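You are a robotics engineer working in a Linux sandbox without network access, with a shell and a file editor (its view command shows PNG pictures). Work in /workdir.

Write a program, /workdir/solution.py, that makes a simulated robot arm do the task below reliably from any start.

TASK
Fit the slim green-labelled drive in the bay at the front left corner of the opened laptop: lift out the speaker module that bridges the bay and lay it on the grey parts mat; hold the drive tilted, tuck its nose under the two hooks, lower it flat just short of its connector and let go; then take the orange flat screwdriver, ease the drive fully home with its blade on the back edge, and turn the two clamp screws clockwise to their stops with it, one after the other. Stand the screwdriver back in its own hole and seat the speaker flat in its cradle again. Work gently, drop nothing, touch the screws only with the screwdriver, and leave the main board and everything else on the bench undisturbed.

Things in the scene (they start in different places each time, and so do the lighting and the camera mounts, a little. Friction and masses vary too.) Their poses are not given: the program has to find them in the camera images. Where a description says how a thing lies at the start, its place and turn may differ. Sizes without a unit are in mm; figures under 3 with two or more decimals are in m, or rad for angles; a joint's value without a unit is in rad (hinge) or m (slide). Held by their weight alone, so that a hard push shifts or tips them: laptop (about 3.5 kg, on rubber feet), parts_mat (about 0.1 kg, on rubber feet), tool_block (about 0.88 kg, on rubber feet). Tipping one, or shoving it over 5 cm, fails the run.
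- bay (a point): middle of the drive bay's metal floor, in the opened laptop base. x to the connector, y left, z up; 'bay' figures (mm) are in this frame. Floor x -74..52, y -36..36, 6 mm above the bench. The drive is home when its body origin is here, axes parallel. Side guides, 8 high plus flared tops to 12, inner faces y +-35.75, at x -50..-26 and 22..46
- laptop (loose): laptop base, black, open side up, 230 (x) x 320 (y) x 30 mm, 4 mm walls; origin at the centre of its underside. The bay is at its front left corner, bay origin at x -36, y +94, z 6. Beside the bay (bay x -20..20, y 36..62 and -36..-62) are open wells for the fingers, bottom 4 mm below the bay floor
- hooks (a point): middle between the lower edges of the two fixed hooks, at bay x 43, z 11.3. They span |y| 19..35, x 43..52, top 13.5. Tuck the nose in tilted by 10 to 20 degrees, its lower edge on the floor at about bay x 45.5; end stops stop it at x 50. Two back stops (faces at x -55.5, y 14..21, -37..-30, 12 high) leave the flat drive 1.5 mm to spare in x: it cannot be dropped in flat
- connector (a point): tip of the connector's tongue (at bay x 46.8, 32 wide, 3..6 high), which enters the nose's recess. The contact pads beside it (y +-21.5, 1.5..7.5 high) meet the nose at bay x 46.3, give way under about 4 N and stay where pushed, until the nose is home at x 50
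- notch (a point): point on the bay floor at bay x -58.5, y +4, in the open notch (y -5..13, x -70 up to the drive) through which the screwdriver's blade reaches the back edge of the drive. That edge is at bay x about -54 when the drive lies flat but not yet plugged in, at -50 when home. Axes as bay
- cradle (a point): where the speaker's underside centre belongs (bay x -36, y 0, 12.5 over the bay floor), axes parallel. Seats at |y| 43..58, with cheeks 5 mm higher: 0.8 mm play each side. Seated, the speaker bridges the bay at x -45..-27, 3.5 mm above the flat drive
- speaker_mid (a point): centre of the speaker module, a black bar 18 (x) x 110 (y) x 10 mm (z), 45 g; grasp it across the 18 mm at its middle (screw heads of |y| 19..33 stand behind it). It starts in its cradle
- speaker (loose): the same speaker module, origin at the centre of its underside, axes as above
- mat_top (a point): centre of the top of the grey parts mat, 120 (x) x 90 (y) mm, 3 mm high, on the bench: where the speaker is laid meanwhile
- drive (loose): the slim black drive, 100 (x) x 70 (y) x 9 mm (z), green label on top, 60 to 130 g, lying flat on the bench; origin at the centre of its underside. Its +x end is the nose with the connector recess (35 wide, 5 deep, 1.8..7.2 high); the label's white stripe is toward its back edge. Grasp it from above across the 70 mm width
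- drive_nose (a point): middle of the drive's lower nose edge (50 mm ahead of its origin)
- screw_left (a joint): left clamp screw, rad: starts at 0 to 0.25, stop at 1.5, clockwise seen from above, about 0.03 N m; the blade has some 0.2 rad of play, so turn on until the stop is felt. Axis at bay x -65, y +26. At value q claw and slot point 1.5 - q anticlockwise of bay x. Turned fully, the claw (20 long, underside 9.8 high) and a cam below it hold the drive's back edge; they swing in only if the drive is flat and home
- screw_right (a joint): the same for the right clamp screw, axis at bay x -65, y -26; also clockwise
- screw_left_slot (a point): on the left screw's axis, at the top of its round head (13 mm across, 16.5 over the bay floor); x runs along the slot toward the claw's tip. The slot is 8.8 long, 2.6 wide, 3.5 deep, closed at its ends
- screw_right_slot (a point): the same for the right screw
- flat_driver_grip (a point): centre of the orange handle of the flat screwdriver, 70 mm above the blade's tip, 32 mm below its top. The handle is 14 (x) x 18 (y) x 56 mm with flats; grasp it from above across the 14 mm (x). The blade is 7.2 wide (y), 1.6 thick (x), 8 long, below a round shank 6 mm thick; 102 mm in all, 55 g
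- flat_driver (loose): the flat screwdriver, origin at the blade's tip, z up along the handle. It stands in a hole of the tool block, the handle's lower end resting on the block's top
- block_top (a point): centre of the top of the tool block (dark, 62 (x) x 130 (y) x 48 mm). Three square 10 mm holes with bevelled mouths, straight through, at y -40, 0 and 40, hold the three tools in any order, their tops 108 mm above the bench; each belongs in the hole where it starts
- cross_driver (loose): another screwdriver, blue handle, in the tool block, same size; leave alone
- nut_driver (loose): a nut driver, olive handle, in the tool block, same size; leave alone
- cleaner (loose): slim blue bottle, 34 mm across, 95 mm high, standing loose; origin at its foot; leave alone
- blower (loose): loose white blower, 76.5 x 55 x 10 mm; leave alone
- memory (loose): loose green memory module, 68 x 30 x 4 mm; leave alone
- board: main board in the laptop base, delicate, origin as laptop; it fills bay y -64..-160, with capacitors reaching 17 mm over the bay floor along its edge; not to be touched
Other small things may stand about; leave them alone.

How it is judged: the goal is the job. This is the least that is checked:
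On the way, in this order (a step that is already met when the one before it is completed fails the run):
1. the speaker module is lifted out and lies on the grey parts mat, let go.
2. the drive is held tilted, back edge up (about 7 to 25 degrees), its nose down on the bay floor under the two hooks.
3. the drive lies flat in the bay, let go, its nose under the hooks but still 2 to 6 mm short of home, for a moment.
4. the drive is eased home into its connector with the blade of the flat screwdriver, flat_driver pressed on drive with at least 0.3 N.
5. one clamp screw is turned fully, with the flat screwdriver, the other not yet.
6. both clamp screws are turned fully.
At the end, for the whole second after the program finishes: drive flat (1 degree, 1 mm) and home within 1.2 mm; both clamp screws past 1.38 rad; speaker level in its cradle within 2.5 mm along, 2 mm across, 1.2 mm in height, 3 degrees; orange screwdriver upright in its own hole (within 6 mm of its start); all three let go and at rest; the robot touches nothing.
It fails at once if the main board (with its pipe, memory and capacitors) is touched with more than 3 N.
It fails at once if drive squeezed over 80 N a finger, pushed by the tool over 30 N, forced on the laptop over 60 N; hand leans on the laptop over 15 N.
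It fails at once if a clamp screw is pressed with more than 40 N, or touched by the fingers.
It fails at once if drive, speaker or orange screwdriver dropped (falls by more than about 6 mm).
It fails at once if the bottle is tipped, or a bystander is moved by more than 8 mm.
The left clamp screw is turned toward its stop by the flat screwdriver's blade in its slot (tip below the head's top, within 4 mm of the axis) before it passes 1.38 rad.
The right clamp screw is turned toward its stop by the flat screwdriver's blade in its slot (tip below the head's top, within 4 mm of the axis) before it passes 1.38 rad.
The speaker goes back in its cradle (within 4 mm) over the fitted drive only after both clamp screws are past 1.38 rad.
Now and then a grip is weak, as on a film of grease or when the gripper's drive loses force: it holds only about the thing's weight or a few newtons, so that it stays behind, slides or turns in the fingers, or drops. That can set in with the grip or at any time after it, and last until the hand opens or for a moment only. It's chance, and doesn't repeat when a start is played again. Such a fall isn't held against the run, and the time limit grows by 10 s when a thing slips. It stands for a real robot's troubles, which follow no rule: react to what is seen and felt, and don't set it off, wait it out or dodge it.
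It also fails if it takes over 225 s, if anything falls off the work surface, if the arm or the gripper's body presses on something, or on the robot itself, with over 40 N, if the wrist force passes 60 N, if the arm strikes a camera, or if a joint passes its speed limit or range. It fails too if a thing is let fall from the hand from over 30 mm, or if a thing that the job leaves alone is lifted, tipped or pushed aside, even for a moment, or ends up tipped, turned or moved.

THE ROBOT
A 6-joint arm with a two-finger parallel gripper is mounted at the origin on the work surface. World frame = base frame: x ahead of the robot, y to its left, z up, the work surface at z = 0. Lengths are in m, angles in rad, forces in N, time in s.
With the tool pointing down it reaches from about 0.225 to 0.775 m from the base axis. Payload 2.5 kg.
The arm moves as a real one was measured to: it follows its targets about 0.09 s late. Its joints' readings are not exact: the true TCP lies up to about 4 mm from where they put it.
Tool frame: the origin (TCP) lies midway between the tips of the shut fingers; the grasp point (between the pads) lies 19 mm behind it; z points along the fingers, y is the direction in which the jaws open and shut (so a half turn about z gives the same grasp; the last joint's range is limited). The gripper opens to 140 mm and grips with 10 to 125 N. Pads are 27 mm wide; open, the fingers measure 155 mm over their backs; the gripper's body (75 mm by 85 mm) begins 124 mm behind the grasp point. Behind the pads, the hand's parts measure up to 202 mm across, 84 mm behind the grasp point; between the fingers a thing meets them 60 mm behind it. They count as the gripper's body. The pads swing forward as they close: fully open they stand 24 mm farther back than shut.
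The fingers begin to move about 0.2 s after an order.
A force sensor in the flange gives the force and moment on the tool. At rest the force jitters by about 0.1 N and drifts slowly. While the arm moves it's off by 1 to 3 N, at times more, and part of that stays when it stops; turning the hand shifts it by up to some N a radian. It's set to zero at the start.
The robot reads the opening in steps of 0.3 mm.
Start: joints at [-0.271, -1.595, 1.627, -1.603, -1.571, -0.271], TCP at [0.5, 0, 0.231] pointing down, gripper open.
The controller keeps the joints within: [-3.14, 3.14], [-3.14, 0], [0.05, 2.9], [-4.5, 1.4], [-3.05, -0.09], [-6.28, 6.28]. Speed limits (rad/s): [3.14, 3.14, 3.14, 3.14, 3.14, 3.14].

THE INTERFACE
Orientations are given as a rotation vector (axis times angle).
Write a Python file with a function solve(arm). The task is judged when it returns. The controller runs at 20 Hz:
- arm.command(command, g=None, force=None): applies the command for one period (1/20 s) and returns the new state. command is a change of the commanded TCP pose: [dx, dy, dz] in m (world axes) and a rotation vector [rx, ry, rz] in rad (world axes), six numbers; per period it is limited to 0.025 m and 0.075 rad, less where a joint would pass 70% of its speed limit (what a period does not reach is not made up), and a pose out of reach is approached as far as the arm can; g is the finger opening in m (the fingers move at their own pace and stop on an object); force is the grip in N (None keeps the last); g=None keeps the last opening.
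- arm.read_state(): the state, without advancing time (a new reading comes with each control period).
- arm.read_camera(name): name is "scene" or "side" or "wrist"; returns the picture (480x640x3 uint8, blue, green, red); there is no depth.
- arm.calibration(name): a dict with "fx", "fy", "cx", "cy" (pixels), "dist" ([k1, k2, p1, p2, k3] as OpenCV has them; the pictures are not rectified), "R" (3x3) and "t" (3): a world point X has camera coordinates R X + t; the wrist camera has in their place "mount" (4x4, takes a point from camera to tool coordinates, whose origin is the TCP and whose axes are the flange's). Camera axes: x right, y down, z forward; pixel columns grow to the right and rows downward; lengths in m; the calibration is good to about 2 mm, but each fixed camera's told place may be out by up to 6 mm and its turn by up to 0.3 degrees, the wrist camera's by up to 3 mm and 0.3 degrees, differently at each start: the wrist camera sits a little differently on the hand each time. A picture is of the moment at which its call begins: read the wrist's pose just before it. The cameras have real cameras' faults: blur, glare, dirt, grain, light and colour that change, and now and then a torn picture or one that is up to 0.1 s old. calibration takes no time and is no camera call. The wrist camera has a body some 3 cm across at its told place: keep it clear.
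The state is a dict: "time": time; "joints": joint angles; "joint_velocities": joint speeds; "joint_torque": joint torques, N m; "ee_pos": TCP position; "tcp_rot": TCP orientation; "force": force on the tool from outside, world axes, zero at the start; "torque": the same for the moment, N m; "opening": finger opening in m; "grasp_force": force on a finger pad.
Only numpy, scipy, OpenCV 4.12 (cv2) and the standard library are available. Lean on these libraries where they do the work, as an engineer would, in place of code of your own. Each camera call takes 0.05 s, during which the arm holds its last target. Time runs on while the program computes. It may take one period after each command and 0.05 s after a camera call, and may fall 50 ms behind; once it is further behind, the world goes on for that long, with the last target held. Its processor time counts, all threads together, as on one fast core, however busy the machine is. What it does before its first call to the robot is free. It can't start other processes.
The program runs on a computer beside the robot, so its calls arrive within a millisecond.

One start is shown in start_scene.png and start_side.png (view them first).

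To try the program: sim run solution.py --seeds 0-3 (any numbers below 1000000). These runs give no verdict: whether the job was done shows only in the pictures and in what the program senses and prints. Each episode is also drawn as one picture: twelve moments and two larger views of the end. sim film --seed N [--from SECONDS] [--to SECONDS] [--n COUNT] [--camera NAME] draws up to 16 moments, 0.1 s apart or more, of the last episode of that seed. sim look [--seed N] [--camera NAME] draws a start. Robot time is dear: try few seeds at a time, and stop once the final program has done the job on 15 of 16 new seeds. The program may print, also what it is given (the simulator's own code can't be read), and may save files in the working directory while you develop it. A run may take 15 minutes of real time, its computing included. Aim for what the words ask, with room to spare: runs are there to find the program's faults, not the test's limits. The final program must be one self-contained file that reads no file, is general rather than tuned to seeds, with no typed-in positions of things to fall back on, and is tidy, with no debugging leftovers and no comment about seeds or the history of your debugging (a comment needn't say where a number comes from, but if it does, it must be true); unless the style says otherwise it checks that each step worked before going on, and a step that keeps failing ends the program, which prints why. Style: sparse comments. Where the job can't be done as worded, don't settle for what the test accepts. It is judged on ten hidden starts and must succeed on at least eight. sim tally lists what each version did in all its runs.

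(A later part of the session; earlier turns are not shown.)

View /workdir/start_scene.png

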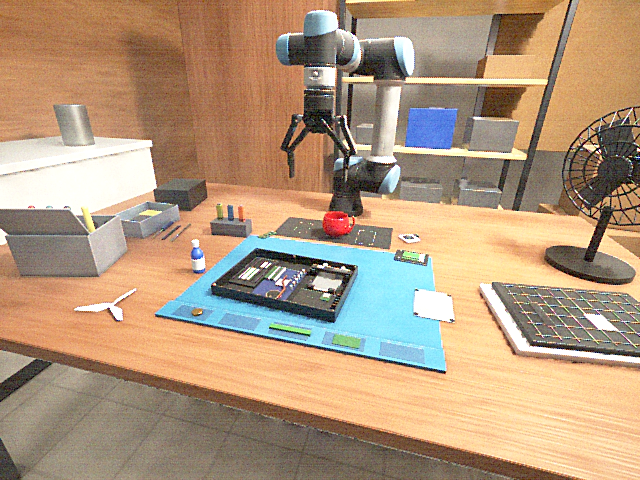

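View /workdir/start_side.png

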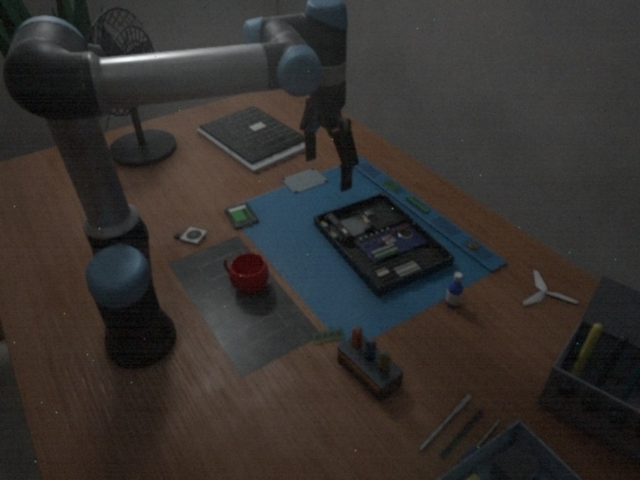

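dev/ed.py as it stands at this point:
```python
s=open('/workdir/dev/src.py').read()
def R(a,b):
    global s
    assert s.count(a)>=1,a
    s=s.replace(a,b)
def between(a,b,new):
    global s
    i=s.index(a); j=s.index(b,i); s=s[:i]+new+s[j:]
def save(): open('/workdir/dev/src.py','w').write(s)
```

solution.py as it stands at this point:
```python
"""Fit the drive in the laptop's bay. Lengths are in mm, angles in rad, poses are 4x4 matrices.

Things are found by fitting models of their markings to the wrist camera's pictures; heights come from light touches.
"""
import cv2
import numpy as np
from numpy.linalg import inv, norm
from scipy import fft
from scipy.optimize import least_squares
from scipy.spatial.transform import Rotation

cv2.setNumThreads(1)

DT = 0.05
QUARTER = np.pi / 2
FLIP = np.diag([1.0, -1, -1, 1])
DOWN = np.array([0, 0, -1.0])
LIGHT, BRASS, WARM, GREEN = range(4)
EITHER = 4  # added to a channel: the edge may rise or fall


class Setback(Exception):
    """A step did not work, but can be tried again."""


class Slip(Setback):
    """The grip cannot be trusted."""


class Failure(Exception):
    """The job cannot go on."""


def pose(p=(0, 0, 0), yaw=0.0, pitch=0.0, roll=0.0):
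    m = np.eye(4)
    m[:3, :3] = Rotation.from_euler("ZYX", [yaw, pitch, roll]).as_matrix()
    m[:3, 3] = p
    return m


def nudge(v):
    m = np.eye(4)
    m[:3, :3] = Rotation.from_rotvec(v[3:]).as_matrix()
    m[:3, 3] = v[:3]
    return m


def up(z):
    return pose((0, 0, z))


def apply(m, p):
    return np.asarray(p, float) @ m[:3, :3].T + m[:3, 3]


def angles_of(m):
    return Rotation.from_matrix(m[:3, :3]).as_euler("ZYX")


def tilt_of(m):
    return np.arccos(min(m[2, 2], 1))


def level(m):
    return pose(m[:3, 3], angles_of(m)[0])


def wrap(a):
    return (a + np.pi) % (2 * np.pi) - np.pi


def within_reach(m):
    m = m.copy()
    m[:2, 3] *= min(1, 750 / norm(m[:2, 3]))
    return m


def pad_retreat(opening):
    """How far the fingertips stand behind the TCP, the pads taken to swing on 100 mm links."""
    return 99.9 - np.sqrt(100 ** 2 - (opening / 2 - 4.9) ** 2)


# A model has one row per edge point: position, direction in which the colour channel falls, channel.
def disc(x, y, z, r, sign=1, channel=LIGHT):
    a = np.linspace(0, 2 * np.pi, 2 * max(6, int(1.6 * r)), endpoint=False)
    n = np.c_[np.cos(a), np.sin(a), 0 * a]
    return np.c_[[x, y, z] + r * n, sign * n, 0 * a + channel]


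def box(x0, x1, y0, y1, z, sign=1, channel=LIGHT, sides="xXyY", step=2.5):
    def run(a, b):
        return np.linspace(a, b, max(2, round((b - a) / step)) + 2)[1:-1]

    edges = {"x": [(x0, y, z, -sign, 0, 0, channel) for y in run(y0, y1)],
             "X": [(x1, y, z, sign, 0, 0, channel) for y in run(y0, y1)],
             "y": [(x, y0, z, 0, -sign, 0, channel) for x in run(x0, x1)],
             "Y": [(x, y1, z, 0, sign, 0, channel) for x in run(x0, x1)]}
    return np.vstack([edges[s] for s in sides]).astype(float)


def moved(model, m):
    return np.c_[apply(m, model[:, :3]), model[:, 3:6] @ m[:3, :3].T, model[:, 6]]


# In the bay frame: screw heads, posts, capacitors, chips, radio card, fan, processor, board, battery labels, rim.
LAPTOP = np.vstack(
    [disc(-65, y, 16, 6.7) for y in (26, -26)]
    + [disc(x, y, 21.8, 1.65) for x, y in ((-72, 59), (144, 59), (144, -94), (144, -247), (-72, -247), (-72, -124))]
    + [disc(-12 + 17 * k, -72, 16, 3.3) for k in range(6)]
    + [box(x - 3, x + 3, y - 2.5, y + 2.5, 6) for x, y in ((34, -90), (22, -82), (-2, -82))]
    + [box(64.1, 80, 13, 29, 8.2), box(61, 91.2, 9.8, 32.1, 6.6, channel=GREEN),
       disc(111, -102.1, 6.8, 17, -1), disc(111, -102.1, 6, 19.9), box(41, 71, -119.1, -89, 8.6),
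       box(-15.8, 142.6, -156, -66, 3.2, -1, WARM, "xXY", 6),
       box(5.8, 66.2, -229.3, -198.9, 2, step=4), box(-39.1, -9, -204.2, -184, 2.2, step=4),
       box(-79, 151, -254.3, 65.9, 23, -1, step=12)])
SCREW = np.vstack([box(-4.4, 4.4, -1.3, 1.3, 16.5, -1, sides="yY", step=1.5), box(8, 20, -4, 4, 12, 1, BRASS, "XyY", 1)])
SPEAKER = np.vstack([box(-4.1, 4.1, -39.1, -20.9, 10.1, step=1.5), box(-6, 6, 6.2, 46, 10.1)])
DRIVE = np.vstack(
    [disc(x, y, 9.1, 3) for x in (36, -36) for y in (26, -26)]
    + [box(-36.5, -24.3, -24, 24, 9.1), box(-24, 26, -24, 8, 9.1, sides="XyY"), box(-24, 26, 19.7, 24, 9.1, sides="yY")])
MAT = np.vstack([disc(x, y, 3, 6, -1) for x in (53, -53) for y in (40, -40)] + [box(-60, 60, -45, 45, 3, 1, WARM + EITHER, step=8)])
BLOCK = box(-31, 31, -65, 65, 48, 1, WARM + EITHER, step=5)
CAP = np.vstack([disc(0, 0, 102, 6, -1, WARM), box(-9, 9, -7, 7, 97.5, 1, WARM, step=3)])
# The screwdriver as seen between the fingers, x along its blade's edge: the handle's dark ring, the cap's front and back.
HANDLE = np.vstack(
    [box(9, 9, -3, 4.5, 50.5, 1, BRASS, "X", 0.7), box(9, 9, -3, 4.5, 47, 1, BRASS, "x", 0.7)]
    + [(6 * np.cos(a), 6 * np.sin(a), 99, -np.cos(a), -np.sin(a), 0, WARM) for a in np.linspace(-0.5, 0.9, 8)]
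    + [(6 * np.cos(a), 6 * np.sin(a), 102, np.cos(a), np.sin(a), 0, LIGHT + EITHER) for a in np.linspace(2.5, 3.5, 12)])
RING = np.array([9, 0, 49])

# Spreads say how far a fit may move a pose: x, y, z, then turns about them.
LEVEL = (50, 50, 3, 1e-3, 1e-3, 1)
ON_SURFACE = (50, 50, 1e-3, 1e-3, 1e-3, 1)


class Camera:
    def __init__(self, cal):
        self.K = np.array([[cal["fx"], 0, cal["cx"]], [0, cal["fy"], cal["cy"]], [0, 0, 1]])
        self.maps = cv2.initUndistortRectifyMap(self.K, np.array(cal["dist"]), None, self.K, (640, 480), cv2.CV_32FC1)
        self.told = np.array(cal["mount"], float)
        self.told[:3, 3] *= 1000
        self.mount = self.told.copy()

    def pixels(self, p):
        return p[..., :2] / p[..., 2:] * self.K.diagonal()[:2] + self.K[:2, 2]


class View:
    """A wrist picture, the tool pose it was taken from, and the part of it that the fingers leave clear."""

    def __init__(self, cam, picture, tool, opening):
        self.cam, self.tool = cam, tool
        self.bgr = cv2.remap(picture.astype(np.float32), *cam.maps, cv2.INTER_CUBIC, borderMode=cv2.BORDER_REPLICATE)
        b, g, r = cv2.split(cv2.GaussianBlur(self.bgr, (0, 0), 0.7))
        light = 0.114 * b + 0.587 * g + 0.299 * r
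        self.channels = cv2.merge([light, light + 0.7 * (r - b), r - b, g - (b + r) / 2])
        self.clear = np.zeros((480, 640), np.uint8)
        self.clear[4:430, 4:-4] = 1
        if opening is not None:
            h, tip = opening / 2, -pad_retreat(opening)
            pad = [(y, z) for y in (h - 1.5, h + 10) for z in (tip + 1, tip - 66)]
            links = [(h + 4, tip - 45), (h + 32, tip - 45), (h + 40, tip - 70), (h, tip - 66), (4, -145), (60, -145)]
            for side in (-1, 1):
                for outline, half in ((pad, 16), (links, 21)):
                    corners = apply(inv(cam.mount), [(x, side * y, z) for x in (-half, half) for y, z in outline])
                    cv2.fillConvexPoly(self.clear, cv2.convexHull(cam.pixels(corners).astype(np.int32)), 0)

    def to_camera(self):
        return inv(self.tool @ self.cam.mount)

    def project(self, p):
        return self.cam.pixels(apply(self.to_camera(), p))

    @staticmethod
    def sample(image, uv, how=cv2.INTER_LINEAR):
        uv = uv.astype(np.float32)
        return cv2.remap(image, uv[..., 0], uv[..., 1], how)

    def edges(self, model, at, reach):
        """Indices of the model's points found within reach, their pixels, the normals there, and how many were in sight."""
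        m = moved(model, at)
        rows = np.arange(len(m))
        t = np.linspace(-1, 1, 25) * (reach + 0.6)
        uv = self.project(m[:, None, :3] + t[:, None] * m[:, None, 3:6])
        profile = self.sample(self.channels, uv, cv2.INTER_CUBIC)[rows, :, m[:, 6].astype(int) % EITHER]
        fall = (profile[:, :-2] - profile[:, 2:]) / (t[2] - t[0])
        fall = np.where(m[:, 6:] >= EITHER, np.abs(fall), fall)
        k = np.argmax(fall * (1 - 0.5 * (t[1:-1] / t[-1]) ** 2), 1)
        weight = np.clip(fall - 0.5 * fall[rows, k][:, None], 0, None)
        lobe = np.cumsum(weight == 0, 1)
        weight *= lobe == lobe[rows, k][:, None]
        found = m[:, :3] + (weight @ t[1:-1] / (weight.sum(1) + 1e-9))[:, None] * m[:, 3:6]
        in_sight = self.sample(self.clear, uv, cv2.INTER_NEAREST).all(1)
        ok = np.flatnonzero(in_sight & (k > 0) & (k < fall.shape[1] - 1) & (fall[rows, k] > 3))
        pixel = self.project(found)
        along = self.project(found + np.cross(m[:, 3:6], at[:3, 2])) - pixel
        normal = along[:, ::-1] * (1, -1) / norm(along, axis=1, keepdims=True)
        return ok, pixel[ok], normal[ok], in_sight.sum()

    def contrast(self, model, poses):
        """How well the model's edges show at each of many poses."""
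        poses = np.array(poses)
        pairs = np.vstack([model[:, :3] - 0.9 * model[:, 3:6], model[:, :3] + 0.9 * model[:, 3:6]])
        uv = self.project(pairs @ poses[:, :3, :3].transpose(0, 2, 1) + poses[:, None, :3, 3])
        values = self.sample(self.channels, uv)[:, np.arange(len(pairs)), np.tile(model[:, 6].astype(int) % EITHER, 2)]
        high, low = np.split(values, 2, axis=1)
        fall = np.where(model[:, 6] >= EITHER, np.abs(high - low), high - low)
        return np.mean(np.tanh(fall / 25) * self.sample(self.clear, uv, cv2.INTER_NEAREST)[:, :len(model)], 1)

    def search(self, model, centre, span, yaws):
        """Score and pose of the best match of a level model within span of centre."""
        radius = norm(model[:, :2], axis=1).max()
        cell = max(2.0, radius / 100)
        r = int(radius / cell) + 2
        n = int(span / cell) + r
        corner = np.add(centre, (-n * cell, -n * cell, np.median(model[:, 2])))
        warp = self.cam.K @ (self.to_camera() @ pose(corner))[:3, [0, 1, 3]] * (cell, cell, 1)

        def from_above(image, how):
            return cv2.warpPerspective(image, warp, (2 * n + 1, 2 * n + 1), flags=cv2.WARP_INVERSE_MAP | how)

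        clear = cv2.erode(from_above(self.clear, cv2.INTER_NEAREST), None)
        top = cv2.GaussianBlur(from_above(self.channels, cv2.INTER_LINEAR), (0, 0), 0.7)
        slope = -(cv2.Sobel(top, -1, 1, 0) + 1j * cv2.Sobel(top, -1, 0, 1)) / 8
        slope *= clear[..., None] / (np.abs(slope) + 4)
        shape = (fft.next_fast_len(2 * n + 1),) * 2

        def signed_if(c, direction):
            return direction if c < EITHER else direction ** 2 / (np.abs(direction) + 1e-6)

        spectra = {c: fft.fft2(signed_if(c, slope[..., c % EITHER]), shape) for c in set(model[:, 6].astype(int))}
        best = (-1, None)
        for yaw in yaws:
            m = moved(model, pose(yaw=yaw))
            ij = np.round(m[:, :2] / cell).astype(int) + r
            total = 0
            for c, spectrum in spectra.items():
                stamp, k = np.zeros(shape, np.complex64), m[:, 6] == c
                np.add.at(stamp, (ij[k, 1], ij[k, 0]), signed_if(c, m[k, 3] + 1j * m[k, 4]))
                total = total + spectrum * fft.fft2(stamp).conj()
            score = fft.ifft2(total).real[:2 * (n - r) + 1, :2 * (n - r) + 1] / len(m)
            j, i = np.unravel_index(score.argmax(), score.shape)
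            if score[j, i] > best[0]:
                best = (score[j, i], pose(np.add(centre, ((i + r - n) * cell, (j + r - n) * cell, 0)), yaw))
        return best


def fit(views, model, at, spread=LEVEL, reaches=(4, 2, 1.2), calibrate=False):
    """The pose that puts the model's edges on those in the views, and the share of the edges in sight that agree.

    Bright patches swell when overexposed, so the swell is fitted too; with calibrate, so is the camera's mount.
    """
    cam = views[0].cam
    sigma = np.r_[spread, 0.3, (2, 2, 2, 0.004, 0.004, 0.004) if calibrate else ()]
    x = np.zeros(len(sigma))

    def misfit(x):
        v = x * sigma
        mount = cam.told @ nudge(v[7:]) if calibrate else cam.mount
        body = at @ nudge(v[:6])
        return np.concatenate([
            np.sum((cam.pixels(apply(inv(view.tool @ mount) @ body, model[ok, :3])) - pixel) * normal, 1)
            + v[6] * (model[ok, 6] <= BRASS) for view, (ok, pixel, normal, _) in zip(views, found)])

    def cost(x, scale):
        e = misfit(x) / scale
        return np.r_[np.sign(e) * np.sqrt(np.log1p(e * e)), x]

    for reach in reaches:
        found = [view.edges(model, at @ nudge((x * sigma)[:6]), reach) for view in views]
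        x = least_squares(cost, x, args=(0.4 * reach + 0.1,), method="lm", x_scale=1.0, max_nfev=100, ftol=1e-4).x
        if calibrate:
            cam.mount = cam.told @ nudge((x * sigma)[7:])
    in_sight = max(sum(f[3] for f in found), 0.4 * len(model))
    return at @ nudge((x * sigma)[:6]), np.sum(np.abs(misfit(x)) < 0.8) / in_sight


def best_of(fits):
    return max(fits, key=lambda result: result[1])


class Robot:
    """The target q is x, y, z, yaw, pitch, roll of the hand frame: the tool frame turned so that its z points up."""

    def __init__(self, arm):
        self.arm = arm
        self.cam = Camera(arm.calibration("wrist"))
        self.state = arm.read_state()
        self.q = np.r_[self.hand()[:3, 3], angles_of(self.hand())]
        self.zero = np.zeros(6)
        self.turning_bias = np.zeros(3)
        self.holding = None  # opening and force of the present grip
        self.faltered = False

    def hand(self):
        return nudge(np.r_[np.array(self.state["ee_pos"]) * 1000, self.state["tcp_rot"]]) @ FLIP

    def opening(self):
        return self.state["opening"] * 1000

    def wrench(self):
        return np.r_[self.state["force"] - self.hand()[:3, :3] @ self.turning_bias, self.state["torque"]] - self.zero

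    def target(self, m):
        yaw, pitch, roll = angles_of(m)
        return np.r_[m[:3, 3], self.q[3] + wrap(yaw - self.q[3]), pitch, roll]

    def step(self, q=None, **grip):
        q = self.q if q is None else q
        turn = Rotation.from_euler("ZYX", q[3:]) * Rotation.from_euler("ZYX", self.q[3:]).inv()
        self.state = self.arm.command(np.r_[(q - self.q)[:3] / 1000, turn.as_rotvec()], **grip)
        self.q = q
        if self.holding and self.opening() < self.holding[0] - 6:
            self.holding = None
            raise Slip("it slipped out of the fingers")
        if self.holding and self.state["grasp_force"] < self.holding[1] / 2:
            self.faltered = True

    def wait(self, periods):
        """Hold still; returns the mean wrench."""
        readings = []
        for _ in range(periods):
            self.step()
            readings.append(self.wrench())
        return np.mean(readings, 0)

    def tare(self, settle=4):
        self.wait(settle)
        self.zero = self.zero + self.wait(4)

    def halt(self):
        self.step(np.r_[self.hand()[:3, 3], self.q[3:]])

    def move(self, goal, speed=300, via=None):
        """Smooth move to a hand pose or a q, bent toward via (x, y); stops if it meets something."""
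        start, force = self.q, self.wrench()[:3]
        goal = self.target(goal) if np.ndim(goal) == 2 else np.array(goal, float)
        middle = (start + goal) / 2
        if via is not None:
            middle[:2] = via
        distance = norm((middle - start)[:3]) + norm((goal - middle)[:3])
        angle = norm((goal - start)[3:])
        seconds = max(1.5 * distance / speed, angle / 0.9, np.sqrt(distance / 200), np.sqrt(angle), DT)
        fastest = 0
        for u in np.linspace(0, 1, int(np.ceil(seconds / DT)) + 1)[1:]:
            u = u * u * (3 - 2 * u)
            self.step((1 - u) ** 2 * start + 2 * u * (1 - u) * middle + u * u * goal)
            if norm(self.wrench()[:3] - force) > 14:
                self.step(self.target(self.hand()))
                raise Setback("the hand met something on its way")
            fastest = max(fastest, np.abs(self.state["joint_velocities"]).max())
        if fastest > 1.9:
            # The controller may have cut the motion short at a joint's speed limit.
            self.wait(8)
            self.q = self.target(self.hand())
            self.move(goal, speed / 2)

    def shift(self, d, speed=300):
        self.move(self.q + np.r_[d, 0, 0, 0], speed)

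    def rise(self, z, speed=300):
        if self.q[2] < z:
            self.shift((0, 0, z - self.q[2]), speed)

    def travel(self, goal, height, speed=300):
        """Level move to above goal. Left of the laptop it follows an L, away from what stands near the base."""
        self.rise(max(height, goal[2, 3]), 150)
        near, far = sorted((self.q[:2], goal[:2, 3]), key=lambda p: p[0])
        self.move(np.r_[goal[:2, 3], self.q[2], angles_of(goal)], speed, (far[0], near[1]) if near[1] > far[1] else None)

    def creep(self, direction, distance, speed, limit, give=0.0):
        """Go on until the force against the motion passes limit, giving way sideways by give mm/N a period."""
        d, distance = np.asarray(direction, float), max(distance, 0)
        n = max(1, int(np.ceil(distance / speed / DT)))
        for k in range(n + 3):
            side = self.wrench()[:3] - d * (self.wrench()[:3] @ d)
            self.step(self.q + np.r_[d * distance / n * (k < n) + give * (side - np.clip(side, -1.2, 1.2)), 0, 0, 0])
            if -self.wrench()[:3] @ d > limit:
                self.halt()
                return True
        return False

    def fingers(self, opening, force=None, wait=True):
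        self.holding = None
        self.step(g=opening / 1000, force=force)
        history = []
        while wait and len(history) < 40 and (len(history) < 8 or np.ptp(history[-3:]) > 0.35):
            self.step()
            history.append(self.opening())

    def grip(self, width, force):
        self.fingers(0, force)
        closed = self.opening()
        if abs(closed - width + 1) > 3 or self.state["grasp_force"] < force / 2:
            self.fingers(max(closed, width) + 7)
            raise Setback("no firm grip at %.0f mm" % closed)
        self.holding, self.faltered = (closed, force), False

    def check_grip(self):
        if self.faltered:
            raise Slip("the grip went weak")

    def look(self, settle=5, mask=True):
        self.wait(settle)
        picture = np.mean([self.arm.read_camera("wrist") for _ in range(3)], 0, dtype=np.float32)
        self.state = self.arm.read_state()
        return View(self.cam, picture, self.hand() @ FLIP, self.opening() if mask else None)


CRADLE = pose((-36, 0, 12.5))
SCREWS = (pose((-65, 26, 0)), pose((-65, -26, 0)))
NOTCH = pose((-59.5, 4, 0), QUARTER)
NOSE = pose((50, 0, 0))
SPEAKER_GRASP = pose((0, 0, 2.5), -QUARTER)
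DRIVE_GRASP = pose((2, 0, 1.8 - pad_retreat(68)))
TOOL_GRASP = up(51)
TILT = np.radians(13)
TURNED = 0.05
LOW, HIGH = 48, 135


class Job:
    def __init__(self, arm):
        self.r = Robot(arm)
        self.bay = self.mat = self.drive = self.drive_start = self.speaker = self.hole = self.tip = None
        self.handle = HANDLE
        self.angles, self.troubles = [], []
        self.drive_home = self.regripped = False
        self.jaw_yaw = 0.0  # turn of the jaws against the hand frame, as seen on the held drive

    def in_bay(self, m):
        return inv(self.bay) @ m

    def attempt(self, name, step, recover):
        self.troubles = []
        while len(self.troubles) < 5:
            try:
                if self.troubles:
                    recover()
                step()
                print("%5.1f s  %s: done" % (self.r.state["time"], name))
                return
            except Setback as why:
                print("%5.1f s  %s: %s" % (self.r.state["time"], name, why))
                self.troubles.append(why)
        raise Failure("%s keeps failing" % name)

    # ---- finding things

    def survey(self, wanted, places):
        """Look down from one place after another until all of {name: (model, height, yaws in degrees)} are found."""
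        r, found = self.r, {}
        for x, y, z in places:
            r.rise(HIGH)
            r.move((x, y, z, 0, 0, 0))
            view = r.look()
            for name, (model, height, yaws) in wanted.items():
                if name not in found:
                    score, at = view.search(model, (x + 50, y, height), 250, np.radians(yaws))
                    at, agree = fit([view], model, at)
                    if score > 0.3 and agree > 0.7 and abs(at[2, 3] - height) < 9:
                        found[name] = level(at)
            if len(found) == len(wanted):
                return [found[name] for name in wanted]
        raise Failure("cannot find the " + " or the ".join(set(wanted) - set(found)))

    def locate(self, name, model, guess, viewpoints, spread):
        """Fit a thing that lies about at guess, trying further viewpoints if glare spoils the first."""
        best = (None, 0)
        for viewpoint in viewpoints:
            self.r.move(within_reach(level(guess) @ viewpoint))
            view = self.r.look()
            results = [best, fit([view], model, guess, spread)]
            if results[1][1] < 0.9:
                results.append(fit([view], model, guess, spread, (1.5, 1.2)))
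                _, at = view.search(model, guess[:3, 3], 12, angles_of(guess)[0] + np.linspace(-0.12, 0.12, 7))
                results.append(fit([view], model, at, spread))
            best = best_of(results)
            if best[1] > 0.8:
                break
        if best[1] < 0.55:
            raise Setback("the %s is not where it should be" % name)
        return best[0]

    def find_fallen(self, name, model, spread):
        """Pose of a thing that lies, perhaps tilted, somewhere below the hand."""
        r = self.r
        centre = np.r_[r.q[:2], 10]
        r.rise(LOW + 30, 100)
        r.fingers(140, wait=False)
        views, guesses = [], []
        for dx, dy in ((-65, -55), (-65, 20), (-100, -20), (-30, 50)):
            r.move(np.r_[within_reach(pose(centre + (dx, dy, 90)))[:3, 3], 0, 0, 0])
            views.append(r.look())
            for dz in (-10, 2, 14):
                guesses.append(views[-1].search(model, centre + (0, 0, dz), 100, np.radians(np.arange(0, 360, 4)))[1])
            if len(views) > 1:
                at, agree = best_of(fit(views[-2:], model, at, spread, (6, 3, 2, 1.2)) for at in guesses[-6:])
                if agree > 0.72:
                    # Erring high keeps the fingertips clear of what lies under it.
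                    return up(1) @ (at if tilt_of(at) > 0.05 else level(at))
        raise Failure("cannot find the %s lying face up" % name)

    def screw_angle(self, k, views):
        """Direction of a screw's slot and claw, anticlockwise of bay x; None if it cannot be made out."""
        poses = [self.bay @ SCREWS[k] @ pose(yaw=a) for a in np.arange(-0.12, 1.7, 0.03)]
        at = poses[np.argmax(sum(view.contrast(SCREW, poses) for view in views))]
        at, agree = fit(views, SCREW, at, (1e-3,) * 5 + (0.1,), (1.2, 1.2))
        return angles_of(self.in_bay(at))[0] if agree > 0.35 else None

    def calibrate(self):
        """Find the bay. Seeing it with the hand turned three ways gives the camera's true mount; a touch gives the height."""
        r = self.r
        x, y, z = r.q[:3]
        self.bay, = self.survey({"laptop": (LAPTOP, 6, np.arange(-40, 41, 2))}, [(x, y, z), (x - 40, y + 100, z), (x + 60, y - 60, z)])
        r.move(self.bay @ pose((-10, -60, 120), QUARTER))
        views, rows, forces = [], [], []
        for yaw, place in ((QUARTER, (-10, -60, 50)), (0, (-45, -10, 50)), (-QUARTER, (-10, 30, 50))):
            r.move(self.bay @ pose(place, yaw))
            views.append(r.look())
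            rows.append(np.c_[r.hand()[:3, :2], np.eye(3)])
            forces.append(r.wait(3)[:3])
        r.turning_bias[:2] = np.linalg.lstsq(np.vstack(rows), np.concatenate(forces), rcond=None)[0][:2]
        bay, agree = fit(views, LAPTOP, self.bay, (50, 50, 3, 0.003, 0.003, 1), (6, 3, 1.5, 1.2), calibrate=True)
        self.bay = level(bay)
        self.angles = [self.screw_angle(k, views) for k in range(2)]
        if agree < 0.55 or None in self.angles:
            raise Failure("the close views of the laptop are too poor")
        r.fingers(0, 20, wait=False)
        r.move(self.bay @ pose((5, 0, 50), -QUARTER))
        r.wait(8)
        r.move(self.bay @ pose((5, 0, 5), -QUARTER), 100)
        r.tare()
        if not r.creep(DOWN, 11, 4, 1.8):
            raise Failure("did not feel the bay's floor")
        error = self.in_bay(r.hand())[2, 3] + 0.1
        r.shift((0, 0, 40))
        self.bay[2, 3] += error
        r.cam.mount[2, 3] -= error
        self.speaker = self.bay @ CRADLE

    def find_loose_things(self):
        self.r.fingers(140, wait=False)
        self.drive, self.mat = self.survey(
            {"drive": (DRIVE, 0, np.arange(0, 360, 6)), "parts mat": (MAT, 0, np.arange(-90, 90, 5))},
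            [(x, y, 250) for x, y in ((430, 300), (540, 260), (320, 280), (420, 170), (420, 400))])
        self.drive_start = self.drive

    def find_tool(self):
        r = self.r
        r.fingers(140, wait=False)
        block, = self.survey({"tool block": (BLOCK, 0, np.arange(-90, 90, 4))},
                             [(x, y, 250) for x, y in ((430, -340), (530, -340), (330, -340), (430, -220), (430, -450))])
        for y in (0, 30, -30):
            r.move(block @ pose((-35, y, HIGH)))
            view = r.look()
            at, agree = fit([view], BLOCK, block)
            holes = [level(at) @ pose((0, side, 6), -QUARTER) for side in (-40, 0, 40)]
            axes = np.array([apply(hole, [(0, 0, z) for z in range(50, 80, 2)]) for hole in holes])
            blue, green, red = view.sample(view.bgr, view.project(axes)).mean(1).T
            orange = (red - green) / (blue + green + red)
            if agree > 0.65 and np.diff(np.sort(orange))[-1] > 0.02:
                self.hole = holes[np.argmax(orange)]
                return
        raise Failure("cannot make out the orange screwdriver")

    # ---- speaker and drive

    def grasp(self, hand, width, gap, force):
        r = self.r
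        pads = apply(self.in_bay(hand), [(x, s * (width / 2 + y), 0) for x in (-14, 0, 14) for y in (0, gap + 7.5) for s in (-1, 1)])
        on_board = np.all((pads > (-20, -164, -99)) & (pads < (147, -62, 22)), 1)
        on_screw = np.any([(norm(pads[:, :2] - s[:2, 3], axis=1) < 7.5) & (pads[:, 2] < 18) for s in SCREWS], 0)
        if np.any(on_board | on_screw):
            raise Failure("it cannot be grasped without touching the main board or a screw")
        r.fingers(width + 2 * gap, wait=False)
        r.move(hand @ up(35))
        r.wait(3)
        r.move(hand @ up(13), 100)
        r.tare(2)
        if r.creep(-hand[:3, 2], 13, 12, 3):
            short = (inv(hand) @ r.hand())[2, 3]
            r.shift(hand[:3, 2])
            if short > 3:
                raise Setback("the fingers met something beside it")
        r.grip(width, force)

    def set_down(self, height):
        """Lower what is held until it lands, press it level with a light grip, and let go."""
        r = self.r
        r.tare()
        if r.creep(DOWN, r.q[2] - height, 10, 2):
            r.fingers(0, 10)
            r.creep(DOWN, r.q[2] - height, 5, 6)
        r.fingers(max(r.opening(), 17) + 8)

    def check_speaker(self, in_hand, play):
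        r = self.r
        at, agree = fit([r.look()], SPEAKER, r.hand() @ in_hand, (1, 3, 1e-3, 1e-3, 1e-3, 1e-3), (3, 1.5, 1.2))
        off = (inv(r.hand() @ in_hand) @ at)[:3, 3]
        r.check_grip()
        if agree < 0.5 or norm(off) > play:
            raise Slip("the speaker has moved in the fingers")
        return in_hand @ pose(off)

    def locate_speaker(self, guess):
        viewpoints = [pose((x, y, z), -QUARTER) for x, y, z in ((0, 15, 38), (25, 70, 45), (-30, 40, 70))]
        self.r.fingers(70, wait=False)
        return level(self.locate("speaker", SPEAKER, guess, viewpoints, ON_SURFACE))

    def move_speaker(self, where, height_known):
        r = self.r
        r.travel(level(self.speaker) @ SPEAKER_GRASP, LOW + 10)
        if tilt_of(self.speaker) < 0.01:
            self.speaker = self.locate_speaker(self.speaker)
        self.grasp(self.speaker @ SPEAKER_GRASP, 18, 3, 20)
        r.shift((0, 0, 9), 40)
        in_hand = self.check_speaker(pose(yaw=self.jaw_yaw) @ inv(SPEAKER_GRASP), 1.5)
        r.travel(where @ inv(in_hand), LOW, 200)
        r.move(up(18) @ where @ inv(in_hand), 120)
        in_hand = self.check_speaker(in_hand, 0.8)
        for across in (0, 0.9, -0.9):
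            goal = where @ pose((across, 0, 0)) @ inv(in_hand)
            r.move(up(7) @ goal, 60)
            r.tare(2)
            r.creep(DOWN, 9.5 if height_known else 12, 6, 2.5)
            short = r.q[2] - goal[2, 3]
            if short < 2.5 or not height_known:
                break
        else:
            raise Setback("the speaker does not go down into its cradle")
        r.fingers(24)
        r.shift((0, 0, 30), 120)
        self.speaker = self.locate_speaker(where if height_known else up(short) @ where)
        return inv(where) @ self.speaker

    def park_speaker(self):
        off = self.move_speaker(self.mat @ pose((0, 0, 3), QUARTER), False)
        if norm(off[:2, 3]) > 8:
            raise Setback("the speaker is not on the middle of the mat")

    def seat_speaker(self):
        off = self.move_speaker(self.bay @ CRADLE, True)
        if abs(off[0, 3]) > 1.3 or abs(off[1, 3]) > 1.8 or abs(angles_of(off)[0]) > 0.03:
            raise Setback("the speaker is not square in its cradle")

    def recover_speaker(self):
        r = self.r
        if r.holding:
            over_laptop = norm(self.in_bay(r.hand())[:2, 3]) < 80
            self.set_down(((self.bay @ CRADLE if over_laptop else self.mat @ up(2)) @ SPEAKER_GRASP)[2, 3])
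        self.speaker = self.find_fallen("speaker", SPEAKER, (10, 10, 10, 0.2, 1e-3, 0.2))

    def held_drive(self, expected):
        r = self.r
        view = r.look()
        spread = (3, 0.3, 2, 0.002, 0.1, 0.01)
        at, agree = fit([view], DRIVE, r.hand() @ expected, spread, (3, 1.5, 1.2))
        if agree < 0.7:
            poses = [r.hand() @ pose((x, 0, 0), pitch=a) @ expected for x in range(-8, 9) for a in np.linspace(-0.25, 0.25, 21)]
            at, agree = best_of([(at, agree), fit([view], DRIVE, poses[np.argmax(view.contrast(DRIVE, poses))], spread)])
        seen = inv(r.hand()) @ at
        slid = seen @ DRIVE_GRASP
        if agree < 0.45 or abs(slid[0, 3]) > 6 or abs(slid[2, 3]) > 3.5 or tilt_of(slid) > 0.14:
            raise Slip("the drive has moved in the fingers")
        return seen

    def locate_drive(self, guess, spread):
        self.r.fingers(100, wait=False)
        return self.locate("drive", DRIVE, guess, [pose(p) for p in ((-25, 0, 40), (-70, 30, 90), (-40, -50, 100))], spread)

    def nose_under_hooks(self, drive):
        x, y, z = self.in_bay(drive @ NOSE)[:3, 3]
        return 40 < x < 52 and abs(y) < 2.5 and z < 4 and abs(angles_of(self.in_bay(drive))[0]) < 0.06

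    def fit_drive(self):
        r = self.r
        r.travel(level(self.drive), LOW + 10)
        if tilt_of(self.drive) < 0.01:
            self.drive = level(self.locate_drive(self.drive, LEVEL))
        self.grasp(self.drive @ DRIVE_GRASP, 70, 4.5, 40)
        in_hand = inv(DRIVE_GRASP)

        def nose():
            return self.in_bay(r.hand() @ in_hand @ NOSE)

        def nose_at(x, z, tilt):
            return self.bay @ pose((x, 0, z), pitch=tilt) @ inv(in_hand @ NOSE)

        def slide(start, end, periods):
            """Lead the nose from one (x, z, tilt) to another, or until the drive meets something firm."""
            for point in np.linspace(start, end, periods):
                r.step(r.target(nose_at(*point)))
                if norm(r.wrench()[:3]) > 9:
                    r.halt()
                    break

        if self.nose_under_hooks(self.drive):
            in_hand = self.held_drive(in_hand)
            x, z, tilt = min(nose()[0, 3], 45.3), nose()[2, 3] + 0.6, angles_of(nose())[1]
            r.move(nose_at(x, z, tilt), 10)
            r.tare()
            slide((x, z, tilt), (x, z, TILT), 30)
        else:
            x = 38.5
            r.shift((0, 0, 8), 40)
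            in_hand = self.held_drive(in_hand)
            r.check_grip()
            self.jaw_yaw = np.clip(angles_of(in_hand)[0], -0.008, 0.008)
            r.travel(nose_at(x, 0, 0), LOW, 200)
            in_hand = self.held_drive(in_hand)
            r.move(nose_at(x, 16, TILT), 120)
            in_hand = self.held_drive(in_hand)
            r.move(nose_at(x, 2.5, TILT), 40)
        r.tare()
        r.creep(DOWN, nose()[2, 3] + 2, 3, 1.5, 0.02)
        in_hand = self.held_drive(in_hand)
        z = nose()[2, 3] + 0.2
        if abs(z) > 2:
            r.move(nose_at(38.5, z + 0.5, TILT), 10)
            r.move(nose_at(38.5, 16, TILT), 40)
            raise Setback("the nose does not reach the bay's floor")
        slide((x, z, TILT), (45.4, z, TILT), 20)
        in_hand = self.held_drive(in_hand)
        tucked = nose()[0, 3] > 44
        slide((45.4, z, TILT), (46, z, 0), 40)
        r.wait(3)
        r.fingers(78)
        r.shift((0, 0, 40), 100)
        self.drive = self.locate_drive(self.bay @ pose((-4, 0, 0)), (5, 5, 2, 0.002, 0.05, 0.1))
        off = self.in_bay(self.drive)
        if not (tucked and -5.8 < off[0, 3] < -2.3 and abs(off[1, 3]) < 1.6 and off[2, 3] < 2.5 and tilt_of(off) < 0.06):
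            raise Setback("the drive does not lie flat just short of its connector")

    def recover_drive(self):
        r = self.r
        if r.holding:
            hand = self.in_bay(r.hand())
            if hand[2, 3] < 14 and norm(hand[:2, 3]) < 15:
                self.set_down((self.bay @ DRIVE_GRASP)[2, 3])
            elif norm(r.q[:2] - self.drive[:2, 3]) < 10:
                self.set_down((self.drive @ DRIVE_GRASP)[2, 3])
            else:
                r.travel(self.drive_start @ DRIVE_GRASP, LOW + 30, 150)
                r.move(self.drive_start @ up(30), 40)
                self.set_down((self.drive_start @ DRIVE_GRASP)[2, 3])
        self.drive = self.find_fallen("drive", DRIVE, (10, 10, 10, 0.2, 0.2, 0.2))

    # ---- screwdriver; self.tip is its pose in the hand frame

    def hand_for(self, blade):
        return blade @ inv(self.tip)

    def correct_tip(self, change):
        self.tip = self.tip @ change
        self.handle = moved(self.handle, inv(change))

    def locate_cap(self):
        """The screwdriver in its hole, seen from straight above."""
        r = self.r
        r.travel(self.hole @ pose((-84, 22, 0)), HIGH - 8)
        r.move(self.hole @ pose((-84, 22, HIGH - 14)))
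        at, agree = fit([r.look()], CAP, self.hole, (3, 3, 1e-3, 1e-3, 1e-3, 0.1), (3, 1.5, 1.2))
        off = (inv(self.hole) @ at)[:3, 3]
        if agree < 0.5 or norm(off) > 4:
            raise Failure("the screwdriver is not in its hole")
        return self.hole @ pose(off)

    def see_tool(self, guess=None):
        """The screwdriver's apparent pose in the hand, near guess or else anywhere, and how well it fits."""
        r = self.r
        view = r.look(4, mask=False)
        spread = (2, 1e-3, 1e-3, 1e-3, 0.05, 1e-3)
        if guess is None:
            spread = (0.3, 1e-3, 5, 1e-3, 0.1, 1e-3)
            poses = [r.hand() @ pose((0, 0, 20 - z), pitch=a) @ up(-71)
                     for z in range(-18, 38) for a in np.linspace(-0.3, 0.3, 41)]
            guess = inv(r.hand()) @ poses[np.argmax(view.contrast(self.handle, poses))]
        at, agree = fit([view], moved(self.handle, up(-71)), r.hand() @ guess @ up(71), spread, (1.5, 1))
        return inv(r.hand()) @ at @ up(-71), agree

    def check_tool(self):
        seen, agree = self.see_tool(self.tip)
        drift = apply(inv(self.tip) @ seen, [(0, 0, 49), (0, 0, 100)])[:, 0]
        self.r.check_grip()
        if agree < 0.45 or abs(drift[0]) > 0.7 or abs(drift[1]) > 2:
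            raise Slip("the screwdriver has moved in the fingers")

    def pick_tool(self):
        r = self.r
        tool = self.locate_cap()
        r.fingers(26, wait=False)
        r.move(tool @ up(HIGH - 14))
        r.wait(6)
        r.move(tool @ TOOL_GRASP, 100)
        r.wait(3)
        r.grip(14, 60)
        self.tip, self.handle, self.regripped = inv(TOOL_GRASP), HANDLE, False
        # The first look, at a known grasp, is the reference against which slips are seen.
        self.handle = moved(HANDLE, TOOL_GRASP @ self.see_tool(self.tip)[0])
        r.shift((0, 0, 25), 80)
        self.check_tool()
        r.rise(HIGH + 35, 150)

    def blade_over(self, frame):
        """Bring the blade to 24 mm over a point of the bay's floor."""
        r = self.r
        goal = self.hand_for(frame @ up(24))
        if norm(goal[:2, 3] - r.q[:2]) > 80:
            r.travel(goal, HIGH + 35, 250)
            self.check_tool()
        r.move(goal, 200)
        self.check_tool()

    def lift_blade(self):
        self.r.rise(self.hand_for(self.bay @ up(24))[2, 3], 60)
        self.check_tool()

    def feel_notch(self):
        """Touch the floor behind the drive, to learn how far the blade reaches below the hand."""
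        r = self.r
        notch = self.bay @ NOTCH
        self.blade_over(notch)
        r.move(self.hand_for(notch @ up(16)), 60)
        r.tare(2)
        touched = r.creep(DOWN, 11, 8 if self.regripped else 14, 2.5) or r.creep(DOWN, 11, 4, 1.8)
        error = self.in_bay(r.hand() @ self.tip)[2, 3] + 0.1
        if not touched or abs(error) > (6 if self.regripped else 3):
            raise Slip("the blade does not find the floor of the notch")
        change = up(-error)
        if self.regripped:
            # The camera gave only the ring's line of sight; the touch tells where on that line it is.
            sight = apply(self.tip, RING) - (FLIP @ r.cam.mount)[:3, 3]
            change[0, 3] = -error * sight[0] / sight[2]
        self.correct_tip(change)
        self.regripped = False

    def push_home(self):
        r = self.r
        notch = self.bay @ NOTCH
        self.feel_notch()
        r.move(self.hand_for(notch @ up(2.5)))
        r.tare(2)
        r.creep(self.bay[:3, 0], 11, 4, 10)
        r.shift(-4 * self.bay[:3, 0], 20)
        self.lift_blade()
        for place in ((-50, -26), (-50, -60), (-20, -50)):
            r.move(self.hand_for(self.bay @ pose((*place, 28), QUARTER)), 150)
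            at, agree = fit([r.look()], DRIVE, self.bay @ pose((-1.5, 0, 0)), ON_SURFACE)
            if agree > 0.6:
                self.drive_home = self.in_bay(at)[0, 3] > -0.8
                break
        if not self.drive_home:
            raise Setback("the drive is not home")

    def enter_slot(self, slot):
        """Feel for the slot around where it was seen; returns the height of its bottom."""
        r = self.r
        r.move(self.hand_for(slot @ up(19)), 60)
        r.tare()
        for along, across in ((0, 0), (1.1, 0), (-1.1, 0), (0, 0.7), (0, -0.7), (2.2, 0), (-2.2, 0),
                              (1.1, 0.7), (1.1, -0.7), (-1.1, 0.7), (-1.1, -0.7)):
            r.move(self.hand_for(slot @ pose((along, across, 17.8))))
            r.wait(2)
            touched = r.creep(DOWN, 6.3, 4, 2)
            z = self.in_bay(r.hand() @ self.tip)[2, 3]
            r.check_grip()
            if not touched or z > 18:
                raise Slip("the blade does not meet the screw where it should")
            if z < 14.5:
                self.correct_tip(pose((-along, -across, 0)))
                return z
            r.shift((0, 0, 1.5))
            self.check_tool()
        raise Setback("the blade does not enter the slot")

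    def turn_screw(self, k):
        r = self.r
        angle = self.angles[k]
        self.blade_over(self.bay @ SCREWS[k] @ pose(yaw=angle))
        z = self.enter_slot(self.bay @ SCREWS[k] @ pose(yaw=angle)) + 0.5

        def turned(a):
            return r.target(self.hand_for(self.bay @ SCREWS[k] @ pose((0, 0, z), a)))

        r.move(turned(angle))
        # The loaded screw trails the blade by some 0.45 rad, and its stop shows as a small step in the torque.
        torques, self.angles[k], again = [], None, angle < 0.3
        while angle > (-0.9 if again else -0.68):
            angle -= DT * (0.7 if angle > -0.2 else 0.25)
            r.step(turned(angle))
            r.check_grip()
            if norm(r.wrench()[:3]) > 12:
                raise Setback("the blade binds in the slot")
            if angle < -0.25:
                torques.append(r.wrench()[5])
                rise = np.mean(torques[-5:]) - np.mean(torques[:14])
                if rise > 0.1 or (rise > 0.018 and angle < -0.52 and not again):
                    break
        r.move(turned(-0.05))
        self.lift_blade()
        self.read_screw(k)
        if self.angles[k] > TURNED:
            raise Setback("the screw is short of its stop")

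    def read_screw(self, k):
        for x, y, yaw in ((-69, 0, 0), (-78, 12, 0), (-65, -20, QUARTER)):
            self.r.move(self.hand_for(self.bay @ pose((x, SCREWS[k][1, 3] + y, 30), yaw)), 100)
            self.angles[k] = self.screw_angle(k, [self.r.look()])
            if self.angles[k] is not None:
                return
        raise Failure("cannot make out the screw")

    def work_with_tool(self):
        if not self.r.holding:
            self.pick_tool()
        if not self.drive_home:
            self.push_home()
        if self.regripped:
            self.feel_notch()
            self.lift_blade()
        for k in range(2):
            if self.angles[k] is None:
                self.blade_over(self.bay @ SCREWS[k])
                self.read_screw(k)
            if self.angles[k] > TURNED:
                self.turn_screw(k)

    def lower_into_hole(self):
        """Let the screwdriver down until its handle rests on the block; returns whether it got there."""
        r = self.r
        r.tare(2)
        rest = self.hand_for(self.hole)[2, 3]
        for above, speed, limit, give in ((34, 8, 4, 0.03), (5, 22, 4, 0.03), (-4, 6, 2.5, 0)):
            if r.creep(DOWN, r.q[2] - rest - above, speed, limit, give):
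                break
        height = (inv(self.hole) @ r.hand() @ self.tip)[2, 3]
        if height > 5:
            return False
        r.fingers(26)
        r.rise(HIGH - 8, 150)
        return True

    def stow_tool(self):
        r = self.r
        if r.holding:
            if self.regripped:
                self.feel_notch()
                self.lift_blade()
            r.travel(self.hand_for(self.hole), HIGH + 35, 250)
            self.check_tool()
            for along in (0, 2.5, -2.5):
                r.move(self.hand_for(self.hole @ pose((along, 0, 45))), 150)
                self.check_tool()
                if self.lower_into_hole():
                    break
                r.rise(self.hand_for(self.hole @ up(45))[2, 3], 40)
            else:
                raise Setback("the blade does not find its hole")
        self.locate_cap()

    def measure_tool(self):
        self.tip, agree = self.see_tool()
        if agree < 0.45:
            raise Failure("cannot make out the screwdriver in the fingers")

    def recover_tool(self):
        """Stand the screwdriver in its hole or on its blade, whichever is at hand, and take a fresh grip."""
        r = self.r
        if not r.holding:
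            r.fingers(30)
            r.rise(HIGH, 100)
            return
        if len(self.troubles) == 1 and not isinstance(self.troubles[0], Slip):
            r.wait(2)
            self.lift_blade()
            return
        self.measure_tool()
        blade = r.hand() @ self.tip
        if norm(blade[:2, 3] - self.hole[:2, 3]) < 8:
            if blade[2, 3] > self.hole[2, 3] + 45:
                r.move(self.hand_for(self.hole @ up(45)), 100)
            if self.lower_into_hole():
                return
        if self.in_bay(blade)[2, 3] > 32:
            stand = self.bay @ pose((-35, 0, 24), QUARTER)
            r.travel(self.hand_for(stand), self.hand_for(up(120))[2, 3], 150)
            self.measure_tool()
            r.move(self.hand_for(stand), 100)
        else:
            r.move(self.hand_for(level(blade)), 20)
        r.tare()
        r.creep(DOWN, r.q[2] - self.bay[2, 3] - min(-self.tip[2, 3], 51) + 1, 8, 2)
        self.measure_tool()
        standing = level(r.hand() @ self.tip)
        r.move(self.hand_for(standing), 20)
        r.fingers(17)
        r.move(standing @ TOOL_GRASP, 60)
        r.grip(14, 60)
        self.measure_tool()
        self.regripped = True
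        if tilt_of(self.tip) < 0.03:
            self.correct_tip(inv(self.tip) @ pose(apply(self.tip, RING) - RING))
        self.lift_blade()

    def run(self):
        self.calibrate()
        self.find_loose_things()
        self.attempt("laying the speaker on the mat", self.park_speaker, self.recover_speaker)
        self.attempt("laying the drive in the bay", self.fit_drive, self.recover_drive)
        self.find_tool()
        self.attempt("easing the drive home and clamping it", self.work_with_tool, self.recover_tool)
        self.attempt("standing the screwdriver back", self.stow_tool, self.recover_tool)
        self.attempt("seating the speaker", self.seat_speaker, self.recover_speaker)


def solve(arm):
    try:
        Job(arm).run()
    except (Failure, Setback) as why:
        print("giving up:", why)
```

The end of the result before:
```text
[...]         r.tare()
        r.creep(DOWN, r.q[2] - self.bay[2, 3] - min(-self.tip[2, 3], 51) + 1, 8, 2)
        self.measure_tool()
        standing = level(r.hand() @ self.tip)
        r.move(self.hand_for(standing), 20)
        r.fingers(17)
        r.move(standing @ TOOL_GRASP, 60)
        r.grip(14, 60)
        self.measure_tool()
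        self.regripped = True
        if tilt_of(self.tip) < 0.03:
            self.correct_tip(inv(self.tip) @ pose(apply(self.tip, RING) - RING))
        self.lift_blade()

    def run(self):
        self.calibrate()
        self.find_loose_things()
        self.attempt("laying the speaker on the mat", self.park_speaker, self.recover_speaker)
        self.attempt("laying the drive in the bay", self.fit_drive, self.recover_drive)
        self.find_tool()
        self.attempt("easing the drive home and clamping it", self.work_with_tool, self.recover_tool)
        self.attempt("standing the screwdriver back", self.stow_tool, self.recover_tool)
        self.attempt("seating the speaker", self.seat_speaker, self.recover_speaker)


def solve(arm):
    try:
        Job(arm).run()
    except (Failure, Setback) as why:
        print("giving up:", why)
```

```bash
cd /workdir/dev; cat > fin.py <<'E'
import re
s=open('/workdir/dev/src.py').read()
t=''.join(l for l in s.splitlines(True) if not l.rstrip().endswith('#D'))
t=re.sub(r'\n\n\n(    def )',r'\n\n\1',t)
open('/workdir/solution.py','w').write(t)
E
python3 - <<'E'
exec(open('ed.py').read())
R('''        self.check_tool()
        r.rise(HIGH + 35, 150)

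''','''        self.check_tool()

    def carry_tool(self, goal):
        """Carry it well above the other tools and the bottle, to over a hand pose."""
        self.r.rise(HIGH + 50, 150)
        self.check_tool()
        self.r.travel(goal, HIGH + 50, 250)
        self.check_tool()

''')
R('''            r.travel(goal, HIGH + 35, 250)
            self.check_tool()
''','''            self.carry_tool(goal)
''')
R('''            r.travel(self.hand_for(self.hole), HIGH + 35, 250)
            self.check_tool()
''','''            self.carry_tool(self.hand_for(self.hole))
''')
R("self.hand_for(up(120))","self.hand_for(up(HIGH))")
R("norm(goal[:2, 3] - r.q[:2]) > 80","norm(goal[:2, 3] - r.q[:2]) > 120")
save()
E
python3 fin.py; cd ..; grep -n "note\|NOTES\|seed" solution.py; sim run solution.py --seeds 100-103
```

```text
seed 100: ran (136.2 s, 0.85 s of it while the program computed)
  peaks (forces smoothed over 0.04 s; joint_speed as a share of its limit): {'wrist_N': 11.09, 'joint_speed': 0.46}
  printed:
     22.4 s  laying the speaker on the mat: the grip went weak
     42.8 s  laying the speaker on the mat: done
     60.6 s  laying the drive in the bay: done
    105.8 s  easing the drive home and clamping it: done
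    119.0 s  standing the screwdriver back: done
    134.9 s  seating the speaker: done
seed 101: ran (118.47 s, 0.52 s of it while the program computed)
  peaks (forces smoothed over 0.04 s; joint_speed as a share of its limit): {'wrist_N': 9.4, 'joint_speed': 0.46}
  printed:
     28.5 s  laying the speaker on the mat: done
     47.9 s  laying the drive in the bay: done
     91.5 s  easing the drive home and clamping it: done
    103.3 s  standing the screwdriver back: done
    117.2 s  seating the speaker: done
seed 102: ran (121.33 s, 0.53 s of it while the program computed)
  peaks (forces smoothed over 0.04 s; joint_speed as a share of its limit): {'wrist_N': 9.47, 'joint_speed': 0.51}
  printed:
     28.1 s  laying the speaker on the mat: done
     45.6 s  laying the drive in the bay: done
     91.4 s  easing the drive home and clamping it: done
    105.3 s  standing the screwdriver back: done
    120.0 s  seating the speaker: done
seed 103: ran (123.51 s, 0.51 s of it while the program computed)
  peaks (forces smoothed over 0.04 s; joint_speed as a share of its limit): {'wrist_N': 9.29, 'joint_speed': 0.47}
  printed:
     30.4 s  laying the speaker on the mat: done
     48.9 s  laying the drive in the bay: done
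     93.9 s  easing the drive home and clamping it: done
    105.9 s  standing the screwdriver back: done
    122.2 s  seating the speaker: done
seed 100 drawn, picture: /workdir/pics/film_32_100.png
seed 101 drawn, picture: /workdir/pics/film_32_101.png
seed 102 drawn, picture: /workdir/pics/film_32_102.png
seed 103 drawn, picture: /workdir/pics/film_32_103.png
4 run
```

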